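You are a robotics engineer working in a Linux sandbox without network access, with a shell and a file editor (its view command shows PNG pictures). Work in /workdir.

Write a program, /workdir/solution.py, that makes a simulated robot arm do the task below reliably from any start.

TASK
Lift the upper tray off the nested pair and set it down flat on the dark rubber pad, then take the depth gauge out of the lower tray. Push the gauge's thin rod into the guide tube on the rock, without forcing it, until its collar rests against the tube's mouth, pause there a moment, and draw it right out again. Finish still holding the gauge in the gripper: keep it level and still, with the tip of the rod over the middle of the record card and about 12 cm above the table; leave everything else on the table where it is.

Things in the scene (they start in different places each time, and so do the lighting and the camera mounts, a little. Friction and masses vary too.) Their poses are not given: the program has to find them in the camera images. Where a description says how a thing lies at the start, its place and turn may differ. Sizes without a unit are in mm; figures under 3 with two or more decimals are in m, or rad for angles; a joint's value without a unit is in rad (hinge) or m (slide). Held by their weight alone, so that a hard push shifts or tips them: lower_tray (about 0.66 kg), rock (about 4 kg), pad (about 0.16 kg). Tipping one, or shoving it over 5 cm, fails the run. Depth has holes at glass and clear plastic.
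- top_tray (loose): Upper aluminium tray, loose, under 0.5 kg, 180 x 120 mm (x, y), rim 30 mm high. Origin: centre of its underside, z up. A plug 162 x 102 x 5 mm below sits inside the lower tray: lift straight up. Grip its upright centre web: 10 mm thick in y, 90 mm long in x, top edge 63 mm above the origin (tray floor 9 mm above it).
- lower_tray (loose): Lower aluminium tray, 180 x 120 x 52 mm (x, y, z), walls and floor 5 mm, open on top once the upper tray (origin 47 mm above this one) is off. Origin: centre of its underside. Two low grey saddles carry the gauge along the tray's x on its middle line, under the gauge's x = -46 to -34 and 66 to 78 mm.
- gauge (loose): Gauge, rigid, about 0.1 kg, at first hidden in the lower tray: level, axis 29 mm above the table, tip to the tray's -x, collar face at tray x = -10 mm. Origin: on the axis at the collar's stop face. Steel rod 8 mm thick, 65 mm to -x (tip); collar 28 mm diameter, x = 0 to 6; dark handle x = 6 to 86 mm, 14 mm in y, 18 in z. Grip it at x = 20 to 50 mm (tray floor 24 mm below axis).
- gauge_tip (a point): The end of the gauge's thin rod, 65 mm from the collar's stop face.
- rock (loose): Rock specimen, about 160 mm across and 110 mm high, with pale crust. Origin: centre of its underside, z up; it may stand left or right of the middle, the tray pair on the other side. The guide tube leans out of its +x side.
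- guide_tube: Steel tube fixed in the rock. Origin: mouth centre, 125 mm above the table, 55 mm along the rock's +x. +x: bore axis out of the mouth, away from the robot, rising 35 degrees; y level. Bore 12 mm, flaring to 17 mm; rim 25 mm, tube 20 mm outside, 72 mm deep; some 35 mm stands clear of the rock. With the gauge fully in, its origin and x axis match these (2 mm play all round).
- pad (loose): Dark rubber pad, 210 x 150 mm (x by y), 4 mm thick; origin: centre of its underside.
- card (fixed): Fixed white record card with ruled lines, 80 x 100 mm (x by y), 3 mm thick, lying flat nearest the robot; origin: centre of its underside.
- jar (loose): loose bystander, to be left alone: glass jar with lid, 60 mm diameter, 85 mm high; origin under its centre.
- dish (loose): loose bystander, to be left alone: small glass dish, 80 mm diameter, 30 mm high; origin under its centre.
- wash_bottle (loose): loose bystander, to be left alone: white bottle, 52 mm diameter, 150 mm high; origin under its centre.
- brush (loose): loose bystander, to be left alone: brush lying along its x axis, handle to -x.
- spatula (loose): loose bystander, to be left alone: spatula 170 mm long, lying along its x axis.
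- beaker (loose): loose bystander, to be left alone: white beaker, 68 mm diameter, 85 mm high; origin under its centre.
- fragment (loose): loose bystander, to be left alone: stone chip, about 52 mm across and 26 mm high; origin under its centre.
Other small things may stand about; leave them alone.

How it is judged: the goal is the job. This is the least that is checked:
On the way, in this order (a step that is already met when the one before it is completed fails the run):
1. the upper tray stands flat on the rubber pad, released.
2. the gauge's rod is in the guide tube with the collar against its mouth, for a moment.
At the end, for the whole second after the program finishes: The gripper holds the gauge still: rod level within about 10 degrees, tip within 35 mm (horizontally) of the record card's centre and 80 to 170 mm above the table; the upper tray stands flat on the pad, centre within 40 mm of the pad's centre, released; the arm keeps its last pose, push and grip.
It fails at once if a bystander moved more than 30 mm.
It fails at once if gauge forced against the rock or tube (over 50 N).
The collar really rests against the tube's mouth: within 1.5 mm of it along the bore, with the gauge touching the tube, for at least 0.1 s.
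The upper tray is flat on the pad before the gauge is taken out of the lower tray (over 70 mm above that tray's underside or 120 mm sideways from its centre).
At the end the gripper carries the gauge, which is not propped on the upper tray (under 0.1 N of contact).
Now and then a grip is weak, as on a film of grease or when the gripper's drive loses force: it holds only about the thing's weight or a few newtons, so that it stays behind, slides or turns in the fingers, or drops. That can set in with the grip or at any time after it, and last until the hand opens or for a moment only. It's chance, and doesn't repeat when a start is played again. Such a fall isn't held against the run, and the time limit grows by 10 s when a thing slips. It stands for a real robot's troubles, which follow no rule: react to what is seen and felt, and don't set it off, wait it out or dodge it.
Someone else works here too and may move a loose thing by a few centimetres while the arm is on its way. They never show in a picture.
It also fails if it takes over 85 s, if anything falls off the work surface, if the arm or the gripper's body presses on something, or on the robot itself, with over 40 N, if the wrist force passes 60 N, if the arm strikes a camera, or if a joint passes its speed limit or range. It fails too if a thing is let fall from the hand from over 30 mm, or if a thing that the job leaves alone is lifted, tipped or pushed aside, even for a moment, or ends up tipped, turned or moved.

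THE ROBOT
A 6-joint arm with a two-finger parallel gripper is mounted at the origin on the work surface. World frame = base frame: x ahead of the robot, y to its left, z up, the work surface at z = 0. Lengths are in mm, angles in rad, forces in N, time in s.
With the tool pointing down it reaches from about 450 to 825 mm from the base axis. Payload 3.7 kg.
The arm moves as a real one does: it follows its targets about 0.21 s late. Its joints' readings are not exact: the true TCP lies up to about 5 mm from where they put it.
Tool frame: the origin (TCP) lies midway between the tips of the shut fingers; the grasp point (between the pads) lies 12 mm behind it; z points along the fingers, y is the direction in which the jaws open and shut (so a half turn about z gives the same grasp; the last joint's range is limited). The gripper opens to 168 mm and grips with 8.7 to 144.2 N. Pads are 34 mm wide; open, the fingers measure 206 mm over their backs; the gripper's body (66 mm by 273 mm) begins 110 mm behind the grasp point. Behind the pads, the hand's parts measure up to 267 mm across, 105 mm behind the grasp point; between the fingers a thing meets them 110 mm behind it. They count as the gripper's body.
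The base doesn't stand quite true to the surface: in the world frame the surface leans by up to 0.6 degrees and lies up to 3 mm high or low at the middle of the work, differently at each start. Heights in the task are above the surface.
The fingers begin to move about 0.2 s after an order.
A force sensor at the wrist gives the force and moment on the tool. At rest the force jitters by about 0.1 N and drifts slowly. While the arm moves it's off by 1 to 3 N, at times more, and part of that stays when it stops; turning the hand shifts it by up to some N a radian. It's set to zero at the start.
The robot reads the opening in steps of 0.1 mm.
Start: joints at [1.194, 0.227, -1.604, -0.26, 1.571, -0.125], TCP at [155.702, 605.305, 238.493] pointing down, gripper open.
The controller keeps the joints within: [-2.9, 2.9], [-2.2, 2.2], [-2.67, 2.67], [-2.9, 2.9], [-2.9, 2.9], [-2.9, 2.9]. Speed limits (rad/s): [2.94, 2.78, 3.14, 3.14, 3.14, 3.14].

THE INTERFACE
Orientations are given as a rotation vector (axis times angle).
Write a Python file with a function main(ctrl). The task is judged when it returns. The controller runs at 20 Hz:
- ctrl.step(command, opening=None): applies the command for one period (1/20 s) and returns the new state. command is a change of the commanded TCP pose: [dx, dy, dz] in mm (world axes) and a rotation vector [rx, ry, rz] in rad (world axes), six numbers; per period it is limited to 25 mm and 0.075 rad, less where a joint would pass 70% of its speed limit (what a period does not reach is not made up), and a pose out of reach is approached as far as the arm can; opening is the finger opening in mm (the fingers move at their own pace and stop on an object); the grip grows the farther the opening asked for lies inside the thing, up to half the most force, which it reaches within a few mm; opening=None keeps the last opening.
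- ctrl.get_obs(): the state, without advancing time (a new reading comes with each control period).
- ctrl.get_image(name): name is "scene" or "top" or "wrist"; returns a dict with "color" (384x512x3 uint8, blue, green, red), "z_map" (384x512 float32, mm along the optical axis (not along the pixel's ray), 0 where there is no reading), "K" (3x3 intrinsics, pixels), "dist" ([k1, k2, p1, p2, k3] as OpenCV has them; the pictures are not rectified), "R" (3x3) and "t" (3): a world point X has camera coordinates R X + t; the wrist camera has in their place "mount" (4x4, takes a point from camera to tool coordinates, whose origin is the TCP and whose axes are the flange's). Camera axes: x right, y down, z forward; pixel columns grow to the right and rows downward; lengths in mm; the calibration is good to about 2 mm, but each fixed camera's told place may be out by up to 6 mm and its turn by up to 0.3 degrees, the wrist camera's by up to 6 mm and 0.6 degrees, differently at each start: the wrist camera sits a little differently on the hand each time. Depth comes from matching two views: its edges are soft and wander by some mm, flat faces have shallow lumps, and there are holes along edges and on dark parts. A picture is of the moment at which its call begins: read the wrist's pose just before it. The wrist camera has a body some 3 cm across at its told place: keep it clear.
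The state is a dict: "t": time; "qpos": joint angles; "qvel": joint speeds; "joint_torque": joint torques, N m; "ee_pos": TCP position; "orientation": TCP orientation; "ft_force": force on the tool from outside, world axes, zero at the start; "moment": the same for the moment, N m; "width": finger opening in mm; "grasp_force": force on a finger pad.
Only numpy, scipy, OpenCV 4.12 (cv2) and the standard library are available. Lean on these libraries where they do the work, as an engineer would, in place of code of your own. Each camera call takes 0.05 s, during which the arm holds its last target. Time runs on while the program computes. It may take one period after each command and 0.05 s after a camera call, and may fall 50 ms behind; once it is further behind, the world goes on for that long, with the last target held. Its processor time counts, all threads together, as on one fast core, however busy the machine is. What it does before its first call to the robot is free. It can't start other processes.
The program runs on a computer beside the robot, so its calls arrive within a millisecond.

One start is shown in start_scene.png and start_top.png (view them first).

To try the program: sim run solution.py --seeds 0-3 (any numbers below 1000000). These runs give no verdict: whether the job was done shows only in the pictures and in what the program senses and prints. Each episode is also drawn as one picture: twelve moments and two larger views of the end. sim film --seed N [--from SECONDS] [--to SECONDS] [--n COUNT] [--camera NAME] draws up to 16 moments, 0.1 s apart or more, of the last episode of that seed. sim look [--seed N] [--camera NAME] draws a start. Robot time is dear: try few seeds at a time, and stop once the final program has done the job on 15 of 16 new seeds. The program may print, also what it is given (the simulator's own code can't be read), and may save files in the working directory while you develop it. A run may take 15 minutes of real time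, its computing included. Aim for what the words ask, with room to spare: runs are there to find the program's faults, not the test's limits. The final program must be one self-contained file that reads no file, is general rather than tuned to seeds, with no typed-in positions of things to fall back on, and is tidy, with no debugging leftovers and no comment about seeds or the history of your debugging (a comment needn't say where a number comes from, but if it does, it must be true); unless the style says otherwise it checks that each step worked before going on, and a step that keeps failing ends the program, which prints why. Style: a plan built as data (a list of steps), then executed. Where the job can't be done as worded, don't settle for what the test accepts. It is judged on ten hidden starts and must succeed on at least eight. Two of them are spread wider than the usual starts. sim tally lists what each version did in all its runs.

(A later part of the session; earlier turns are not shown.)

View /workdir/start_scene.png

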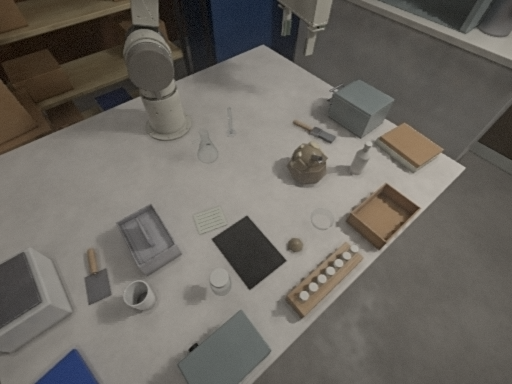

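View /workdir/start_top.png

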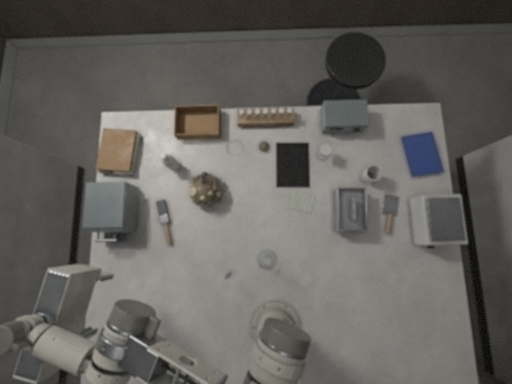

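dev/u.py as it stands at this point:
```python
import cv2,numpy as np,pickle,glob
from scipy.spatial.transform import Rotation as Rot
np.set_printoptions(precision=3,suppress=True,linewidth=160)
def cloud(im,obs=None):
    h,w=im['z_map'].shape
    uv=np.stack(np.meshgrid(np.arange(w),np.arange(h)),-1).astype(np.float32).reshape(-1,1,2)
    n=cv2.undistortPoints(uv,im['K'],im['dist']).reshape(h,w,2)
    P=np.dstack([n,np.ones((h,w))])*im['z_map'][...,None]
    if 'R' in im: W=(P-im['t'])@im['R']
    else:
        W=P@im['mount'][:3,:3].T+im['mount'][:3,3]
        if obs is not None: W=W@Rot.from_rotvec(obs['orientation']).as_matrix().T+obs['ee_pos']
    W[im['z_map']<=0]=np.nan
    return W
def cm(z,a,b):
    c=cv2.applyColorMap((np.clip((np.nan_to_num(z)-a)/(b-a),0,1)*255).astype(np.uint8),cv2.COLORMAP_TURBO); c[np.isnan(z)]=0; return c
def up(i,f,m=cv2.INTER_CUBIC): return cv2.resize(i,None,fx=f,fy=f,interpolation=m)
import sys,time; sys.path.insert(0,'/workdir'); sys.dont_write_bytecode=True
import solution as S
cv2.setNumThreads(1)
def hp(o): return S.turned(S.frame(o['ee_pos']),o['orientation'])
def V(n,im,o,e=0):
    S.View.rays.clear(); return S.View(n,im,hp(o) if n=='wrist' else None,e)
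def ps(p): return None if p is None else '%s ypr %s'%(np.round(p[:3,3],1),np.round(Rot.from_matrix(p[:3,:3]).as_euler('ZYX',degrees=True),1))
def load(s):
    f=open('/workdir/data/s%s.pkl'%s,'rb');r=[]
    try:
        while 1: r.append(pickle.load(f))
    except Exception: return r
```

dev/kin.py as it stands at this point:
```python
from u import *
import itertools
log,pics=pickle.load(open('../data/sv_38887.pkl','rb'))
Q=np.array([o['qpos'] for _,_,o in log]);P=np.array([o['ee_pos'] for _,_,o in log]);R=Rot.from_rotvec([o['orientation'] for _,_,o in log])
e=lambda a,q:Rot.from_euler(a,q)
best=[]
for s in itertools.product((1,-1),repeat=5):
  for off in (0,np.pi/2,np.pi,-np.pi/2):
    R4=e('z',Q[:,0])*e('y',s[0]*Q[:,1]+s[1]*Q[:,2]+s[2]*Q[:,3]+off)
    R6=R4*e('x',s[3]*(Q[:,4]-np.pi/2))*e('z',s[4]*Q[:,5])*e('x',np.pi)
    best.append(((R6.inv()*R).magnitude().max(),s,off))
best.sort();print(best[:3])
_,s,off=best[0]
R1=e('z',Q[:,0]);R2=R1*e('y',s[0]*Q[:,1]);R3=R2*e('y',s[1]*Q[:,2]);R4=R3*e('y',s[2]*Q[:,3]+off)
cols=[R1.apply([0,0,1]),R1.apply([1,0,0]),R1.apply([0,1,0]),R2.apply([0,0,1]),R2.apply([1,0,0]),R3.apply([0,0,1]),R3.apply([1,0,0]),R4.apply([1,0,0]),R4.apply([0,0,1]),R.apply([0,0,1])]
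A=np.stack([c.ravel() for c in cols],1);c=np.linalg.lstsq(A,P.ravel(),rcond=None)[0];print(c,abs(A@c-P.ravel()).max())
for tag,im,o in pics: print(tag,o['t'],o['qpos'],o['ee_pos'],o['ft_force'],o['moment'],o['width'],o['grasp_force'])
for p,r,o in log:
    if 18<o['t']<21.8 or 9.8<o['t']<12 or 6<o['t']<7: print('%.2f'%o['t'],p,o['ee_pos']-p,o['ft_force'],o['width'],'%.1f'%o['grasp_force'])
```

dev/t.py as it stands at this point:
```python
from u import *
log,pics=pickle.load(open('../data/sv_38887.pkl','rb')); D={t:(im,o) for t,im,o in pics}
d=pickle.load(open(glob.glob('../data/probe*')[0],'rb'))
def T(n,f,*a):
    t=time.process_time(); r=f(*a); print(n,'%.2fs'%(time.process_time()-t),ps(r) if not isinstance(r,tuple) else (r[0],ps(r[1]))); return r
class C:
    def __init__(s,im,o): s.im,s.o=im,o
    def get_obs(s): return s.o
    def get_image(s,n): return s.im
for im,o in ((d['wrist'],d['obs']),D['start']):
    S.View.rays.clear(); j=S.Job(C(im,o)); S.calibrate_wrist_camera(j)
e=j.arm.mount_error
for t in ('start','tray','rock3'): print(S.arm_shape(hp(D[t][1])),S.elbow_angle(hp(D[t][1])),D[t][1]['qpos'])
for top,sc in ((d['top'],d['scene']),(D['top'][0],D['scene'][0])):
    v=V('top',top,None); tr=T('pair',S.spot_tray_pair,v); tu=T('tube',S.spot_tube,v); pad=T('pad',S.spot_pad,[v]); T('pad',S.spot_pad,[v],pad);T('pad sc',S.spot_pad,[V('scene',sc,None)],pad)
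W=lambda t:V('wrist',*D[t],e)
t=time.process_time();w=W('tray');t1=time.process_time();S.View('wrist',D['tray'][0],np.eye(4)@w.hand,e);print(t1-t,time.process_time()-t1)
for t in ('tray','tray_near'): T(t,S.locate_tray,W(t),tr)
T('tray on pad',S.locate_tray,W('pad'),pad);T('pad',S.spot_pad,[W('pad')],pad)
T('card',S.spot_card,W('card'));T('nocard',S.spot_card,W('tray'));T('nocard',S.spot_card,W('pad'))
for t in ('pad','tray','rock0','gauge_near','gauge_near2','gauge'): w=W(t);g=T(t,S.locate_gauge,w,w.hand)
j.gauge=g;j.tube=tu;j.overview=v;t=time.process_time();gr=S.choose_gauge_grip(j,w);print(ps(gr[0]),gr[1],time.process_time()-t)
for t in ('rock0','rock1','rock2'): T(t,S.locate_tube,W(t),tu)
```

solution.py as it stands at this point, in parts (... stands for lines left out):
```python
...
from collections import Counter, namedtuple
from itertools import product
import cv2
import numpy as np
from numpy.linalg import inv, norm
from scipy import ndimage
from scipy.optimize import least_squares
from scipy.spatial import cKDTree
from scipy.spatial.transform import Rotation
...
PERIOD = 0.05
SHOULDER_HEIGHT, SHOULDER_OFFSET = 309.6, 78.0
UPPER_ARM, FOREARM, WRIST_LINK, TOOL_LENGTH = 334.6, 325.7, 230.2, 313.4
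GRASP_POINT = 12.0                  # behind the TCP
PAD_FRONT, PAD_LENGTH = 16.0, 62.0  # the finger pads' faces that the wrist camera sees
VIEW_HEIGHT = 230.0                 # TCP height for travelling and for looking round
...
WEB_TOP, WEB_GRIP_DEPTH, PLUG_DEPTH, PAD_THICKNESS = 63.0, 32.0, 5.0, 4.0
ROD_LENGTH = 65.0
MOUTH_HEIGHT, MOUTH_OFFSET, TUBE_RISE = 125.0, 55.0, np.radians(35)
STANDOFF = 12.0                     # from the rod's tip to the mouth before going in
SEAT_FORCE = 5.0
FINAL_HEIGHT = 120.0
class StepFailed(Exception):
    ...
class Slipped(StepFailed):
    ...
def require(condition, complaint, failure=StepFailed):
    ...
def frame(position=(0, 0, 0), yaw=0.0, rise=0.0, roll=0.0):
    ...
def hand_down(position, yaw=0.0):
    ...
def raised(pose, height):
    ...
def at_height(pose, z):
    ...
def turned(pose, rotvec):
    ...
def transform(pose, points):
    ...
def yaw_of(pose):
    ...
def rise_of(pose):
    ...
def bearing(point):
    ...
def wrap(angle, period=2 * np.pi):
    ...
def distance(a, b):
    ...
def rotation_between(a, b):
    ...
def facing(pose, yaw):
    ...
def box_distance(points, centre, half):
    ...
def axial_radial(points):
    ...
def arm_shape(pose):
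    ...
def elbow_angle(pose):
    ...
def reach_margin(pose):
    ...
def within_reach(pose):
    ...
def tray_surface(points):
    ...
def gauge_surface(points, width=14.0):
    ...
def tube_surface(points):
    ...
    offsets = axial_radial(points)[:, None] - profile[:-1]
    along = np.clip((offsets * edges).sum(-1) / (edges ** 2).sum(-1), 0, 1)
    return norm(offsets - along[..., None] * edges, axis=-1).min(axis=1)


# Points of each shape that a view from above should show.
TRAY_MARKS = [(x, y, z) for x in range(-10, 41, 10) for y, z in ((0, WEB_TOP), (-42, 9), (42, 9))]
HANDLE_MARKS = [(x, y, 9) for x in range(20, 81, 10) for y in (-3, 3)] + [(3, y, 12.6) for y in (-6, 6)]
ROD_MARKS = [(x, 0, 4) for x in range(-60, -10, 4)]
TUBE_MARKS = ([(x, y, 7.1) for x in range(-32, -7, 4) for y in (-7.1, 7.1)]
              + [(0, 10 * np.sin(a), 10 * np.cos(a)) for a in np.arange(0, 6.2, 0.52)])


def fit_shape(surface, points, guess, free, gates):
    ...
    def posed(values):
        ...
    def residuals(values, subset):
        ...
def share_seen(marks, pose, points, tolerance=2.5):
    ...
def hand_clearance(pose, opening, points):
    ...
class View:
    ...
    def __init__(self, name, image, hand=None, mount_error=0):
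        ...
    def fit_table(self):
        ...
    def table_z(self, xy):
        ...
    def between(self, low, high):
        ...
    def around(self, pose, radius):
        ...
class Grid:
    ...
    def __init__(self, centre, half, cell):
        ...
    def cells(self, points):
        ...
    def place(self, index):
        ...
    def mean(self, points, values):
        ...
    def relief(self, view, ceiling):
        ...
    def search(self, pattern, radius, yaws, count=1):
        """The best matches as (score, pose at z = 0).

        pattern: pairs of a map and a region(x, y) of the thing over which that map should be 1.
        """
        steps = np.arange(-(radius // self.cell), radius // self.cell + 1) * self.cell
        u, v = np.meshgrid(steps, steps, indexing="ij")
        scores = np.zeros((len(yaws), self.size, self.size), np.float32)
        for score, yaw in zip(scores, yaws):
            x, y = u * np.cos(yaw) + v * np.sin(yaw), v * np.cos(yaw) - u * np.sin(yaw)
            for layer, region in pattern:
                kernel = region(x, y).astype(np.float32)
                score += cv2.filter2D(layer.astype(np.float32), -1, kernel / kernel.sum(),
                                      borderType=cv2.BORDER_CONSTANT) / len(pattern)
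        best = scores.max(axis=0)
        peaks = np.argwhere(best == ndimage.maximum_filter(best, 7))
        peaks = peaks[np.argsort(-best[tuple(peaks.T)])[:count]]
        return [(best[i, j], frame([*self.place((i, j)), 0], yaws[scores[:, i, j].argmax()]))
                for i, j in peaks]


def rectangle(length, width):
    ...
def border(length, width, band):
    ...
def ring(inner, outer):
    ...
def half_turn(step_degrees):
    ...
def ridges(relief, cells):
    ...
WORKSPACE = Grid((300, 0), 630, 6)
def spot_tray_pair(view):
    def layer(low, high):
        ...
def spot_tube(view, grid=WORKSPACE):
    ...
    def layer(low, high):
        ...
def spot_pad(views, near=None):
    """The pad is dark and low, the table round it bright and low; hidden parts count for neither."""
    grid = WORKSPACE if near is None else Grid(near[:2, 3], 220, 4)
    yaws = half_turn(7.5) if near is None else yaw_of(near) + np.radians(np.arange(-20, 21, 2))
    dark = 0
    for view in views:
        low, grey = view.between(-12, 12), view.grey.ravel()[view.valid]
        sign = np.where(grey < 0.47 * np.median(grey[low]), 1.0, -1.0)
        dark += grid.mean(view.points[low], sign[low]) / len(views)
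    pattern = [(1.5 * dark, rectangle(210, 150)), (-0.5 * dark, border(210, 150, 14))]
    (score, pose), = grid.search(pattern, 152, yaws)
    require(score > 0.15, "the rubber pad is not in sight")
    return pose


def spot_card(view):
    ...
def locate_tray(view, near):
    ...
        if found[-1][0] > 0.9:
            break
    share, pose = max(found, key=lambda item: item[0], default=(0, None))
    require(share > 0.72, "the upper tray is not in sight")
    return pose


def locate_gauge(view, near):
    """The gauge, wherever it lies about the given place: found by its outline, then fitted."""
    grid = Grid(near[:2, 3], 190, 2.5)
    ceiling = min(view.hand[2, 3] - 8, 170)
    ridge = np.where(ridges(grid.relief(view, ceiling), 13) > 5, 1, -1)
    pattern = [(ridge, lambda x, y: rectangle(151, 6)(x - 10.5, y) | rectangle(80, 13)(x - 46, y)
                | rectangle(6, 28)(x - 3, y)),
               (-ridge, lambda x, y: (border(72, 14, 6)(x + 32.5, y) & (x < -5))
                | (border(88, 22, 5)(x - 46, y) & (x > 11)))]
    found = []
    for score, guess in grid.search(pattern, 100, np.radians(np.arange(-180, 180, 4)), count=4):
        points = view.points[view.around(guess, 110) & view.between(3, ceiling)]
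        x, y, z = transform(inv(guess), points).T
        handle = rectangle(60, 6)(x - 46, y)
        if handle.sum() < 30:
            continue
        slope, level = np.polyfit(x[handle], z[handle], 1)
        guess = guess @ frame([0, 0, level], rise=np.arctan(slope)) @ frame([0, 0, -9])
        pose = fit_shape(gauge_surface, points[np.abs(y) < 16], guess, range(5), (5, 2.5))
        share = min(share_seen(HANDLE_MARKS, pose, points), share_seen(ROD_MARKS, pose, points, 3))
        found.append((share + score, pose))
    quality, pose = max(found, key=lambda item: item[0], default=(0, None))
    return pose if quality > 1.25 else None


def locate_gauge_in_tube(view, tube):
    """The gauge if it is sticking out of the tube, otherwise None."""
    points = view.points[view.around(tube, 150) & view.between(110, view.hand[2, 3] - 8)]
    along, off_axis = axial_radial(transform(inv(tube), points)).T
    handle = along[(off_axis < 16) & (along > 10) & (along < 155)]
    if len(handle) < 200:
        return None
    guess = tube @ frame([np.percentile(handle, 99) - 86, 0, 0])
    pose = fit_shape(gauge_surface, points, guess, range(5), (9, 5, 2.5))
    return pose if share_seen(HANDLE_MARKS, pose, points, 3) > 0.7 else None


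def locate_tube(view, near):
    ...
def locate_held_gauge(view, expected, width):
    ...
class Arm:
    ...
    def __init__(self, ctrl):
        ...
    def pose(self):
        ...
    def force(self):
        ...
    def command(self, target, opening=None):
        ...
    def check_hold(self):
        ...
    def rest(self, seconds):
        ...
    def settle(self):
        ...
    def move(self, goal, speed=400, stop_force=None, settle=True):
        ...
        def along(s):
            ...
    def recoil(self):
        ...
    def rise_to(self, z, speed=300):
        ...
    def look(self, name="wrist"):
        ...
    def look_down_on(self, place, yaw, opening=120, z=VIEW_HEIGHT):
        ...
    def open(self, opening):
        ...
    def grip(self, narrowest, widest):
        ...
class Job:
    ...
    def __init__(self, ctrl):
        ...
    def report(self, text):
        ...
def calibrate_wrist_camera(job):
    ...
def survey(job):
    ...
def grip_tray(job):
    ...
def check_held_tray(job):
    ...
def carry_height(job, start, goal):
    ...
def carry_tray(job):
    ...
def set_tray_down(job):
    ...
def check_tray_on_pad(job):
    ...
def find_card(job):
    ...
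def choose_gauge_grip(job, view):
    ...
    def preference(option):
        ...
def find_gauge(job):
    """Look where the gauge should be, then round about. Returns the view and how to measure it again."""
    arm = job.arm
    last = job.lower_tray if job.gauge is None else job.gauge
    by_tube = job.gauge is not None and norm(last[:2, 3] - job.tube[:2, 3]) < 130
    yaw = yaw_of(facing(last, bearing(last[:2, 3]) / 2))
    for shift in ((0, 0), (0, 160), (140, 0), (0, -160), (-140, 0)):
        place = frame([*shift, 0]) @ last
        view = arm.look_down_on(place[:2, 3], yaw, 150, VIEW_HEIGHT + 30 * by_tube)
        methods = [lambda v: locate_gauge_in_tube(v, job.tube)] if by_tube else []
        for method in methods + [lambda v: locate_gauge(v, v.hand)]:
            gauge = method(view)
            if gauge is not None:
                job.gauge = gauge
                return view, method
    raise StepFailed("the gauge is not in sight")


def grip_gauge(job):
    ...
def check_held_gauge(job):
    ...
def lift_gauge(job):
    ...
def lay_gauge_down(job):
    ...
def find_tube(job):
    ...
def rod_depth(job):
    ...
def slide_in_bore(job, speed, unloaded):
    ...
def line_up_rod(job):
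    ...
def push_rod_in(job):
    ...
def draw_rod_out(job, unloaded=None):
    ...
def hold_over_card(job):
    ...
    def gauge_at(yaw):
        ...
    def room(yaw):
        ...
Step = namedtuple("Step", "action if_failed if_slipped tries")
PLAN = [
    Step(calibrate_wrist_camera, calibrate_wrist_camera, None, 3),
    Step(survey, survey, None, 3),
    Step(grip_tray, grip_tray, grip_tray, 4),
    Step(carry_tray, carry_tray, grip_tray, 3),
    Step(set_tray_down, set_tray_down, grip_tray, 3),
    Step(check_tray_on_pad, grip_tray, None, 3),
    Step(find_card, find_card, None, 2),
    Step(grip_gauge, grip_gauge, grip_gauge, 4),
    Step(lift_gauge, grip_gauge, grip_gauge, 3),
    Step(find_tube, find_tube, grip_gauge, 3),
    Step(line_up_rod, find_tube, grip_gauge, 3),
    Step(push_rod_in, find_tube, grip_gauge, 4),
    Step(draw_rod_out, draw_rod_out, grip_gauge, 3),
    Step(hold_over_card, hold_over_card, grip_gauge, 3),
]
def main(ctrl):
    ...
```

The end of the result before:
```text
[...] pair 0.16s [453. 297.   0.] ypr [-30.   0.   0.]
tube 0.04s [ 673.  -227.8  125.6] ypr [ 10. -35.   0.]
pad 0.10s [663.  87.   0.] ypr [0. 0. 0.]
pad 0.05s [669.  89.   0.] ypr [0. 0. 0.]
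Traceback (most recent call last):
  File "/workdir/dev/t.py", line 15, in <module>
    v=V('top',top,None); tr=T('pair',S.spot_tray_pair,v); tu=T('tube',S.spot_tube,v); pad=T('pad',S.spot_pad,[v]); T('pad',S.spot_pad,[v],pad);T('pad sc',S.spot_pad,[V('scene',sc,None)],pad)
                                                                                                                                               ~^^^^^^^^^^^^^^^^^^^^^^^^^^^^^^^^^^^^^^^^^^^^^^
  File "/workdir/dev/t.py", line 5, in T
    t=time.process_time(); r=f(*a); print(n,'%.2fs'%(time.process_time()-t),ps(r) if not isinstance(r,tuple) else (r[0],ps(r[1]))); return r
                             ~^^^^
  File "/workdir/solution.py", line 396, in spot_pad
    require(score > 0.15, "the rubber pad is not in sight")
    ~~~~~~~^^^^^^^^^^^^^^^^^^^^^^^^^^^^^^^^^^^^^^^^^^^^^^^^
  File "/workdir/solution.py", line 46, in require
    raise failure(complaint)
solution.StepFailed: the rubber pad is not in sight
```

```bash
cd /workdir/dev; cat > t2.py <<'E'
from u import *
log,pics=pickle.load(open('../data/sv_38887.pkl','rb')); D={t:(im,o) for t,im,o in pics}
d=pickle.load(open(glob.glob('../data/probe*')[0],'rb'))
for n,im,p in (('top',d['top'],(669,89)),('scene',d['scene'],(669,89)),('top',D['top'][0],(706,33)),('scene',D['scene'][0],(706,33))):
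    v=V(n,im,None);g=v.grey.ravel()[v.valid];f=S.frame([*p,0]);low=v.between(-12,12)
    print(n,v.plane,np.percentile(g[v.around(f,60)],[5,50,95]),np.median(g[low]),np.percentile(g[low&v.around(f,220)],[50,75]))
E
python3 t2.py
```

```text
top [-0.001  0.007  2.681] [42. 46. 50.] 135.0 [154. 160.]
scene [-0.004  0.01  14.417] [58. 63. 69.] 135.0 [153. 159.]
top [-0.009  0.004  2.638] [38. 42. 46.] 143.0 [166. 172.]
scene [-0.007  0.003 -0.924] [38. 43. 47.] 152.0 [170. 175.]
```

```bash
cd /workdir; python3 - <<'E'
s=open('solution.py').read()
s=s.replace("""        sign = np.where(grey < 0.47 * np.median(grey[low]), 1.0, -1.0)
""","""        table = np.percentile(grey[low][grid.cells(view.points[low])[1]], 75)
        sign = np.clip((0.55 - grey / table) / 0.12, -1, 1)
""")
open('solution.py','w').write(s)
E
cd dev; OMP_NUM_THREADS=1 python3 t.py
```

```text
  0.0 s  wrist camera is off by [-3.4  0.5 -5.8] mm
  0.1 s  wrist camera is off by [-2.6 -4.9 -5.3] mm
(np.float64(390.0142940957063), np.float64(241.80730373426218), np.float64(0.1251038274464368)) 1.605010111092368 [ 1.194  0.227 -1.605 -0.26   1.571 -0.125]
(np.float64(402.4580310645356), np.float64(254.35586173071636), np.float64(0.7278522381826047)) 1.53118336644321 [-0.656  0.255 -1.531 -0.216  1.572 -0.728]
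(np.float64(262.51853790777335), np.float64(-3.6283480388676708), np.float64(0.13633937856591602)) 2.324185110645805 [ 0.474  0.453 -2.324 -1.871  1.678 -0.136]
pair 0.14s [453. 297.   0.] ypr [-30.   0.   0.]
tube 0.03s [ 673.  -227.8  125.6] ypr [ 10. -35.   0.]
pad 0.09s [663.  93.   0.] ypr [0. 0. 0.]
pad 0.05s [665.  95.   0.] ypr [0. 0. 0.]
pad sc 0.05s [657.  91.   0.] ypr [0. 0. 0.]
pair 0.14s [ 543. -327.    0.] ypr [0. 0. 0.]
tube 0.03s [563.7 380.4 124. ] ypr [-13.9 -35.    0. ]
pad 0.09s [711.  33.   0.] ypr [-7.5  0.   0. ]
pad 0.05s [709.  35.   0.] ypr [-5.5  0.   0. ]
pad sc 0.05s [713.  27.   0.] ypr [-5.5  0.   0. ]
0.023793979999999992 0.013845809999999847
tray 0.17s [ 548.4 -329.4   49.1] ypr [4.4 0.4 0.1]
tray_near 0.16s [ 549.7 -330.1   48.7] ypr [4.1 0.2 0.1]
tray on pad 0.17s [742.7  35.3   4.6] ypr [-0.1  0.4  0.3]
Traceback (most recent call last):
  File "/workdir/dev/t.py", line 19, in <module>
    T('tray on pad',S.locate_tray,W('pad'),pad);T('pad',S.spot_pad,[W('pad')],pad)
                                                ~^^^^^^^^^^^^^^^^^^^^^^^^^^^^^^^^^
  File "/workdir/dev/t.py", line 5, in T
    t=time.process_time(); r=f(*a); print(n,'%.2fs'%(time.process_time()-t),ps(r) if not isinstance(r,tuple) else (r[0],ps(r[1]))); return r
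                             ~^^^^
  File "/workdir/solution.py", line 397, in spot_pad
    require(score > 0.15, "the rubber pad is not in sight")
    ~~~~~~~^^^^^^^^^^^^^^^^^^^^^^^^^^^^^^^^^^^^^^^^^^^^^^^^
  File "/workdir/solution.py", line 46, in require
    raise failure(complaint)
solution.StepFailed: the rubber pad is not in sight
```

```bash
cd /workdir; sed -i 's/require(score > 0.15, "the rubber/require(score > (0.5 if near is None else 0.06), "the rubber/' solution.py; cd dev; OMP_NUM_THREADS=1 python3 t.py | tail -15
```

```text
pad sc 0.05s [713.  27.   0.] ypr [-5.5  0.   0. ]
0.024180580000000118 0.016577929999999963
tray 0.17s [ 548.4 -329.4   49.1] ypr [4.4 0.4 0.1]
tray_near 0.16s [ 549.7 -330.1   48.7] ypr [4.1 0.2 0.1]
tray on pad 0.17s [742.7  35.3   4.6] ypr [-0.1  0.4  0.3]
pad 0.06s [713.  23.   0.] ypr [-5.5  0.   0. ]
card 0.10s (np.float32(0.79471266), '[450.9  98.1   0. ] ypr [30.  0.  0.]')
nocard 0.10s (np.float32(0.48018038), '[ 518.  -496.6    0. ] ypr [-80.   0.   0.]')
nocard 0.10s (np.float32(0.385178), '[473.7  88.9   0. ] ypr [40.  0.  0.]')
pad 0.50s None
tray 0.44s None
rock0 0.38s [414.2 517.3  16.1] ypr [-163.7    2.2   -0. ]
gauge_near 0.43s [ 624.9 -334.    42.8] ypr [140.3  -1.1   0. ]
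gauge_near2 0.45s None
gauge 0.41s [ 608.6 -320.2   40.2] ypr [140.2  -3.3   0. ]
Traceback (most recent call last):
  File "/workdir/dev/t.py", line 22, in <module>
    j.gauge=g;j.tube=tu;j.overview=v;t=time.process_time();gr=S.choose_gauge_grip(j,w);print(ps(gr[0]),gr[1],time.process_time()-t)
                                                              ~~~~~~~~~~~~~~~~~~~^^^^^
  File "/workdir/solution.py", line 831, in choose_gauge_grip
    require(best is not None, "the hand has no room at the gauge")
    ~~~~~~~^^^^^^^^^^^^^^^^^^^^^^^^^^^^^^^^^^^^^^^^^^^^^^^^^^^^^^^
  File "/workdir/solution.py", line 46, in require
    raise failure(complaint)
solution.StepFailed: the hand has no room at the gauge
```

```bash
cd /workdir/dev; wc -l ../solution.py; cat > t2.py <<'E'
from u import *
log,pics=pickle.load(open('../data/sv_38887.pkl','rb')); D={t:(im,o) for t,im,o in pics}
r=[]
for t in ('gauge','gauge_near2','rock0'):
    v=V('wrist',*D[t],np.array([-2.6,-4.9,-5.3]));g=S.Grid(v.hand[:2,3],190,2.5);rel=g.relief(v,min(v.hand[2,3]-8,170))
    r.append(up(np.vstack([cm(rel,0,60),cm(S.ridges(rel,13),0,40)]),3,0))
cv2.imwrite('../pics/a.png',np.hstack(r))
E
python3 t2.py
```

View /workdir/pics/a.png

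```text
1118 ../solution.py
```

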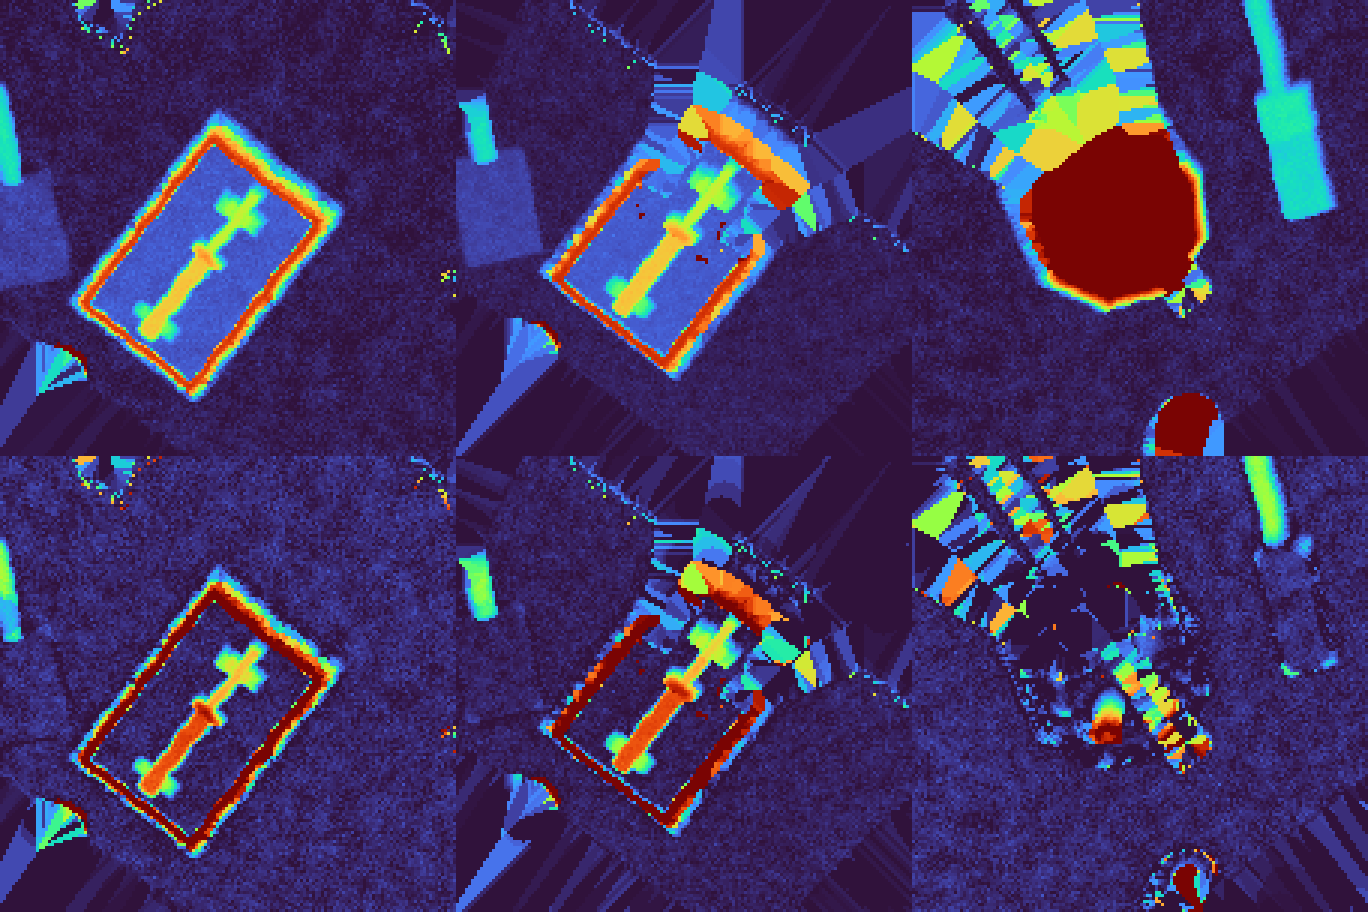

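```bash
cd /workdir; python3 - <<'E'
s=open('solution.py').read()
a=s.index('def locate_gauge(view'); b=s.index('def locate_gauge_in_tube')
s=s[:a]+'''def fit_gauge(view, guess):
    """Returns (quality from 0 to 1, pose): rod, collar and handle must all show, with air round them."""
    points = view.points[view.around(guess, 110) & view.between(3, view.hand[2, 3] - 8)]
    pose = fit_shape(gauge_surface, points, guess, range(5), (6, 2.5))
    local = transform(inv(pose), points)
    gaps = gauge_surface(local[local[:, 2] > 2])
    clean = (np.abs(gaps) < 2).sum() / max(1, (gaps < 7).sum())
    return clean * min(share_seen(marks, pose, points) for marks in (ROD_MARKS, COLLAR_MARKS, HANDLE_MARKS)), pose


def locate_gauge(view, expected=None):
    """The gauge, wherever it lies below the hand, or None: found by its outline, then fitted."""
    if expected is not None:
        quality, pose = fit_gauge(view, expected)
        if quality > 0.8:
            return pose
    grid = Grid(view.hand[:2, 3], 190, 2.5)
    relief = grid.relief(view, min(view.hand[2, 3] - 8, 170))
    crest = (ridges(relief, 13) > 5) & (cv2.dilate(relief, np.ones((3, 3))) - relief < 8)
    pattern = [(crest, lambda x, y: rectangle(56, 5)(x + 33, y) | rectangle(76, 11)(x - 46, y)),
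               (crest, lambda x, y: rectangle(5, 5)(x - 3, np.abs(y) - 11)),
               (~crest, lambda x, y: rectangle(56, 6)(x + 35, np.abs(y) - 11)
                | (border(90, 22, 6)(x - 46, y) & (x > 11)))]
    found = []
    for _, guess in grid.search(pattern, 100, np.radians(np.arange(-180, 180, 5)), count=6):
        x = np.arange(16, 78, 2)
        cells, inside = grid.cells(transform(guess, np.outer(x, [1, 0, 0])))
        if inside.all():
            slope, level = np.polyfit(x, relief.ravel()[cells], 1)
            top = guess @ frame([0, 0, level + view.table_z(guess[:2, 3])], rise=np.arctan(slope))
            found.append(fit_gauge(view, top @ frame([0, 0, -9])))
            if found[-1][0] > 0.85:
                break
    quality, pose = max(found, key=lambda item: item[0], default=(0, None))
    return pose if quality > 0.55 else None


'''+s[b:]
s=s.replace("HANDLE_MARKS = [(x, y, 9) for x in range(20, 81, 10) for y in (-3, 3)] + [(3, y, 12.6) for y in (-6, 6)]",
"HANDLE_MARKS = [(x, y, 8.5) for x in range(20, 81, 10) for y in (-4, 4)]\nCOLLAR_MARKS = [(4, 14 * np.sin(a), 14 * np.cos(a)) for a in np.linspace(-0.9, 0.9, 9)]")
s=s.replace("lambda v: locate_gauge(v, v.hand)","lambda v: locate_gauge(v, job.gauge)")
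s=s.replace("maximum_filter(best, 7)","maximum_filter(best, 9)")
open('solution.py','w').write(s)
E
cd dev; sed -i 's/S.locate_gauge,w,w.hand/S.locate_gauge,w/; s/^W=lambda/_f=S.fit_gauge\ndef fg(v,g):\n    r=_f(v,g);print("   ",round(r[0],2),end="");return r\nS.fit_gauge=fg\nW=lambda/' t.py; OMP_NUM_THREADS=1 python3 t.py | tail -11
```

```text
nocard 0.10s (np.float32(0.385178), '[473.7  88.9   0. ] ypr [40.  0.  0.]')
    0.0    0.0    0.0    0.0    0.0    0.0pad 0.50s None
    0.05    0.0    0.0    0.0    0.0    0.0tray 0.60s None
    0.0    0.0    0.0    0.0    0.0    0.0rock0 0.53s None
    0.99gauge_near 0.39s [ 544.5 -346.6   30.3] ypr [-38.5   0.3   0. ]
    0.99gauge_near2 0.38s [ 544.2 -346.5   30.2] ypr [-38.4   0.2   0. ]
    0.96gauge 0.37s [ 544.1 -345.3   30.7] ypr [-38.5   0.1  -0. ]
[ 30.9   0.  -11.6] ypr [  0.  15. 180.] 40 0.021694969999999536
rock0 0.04s [575.  374.1 125.1] ypr [ -6.5 -35.   -0. ]
rock1 0.03s [575.6 374.7 125.2] ypr [ -4.5 -35.   -0. ]
rock2 0.07s None
```

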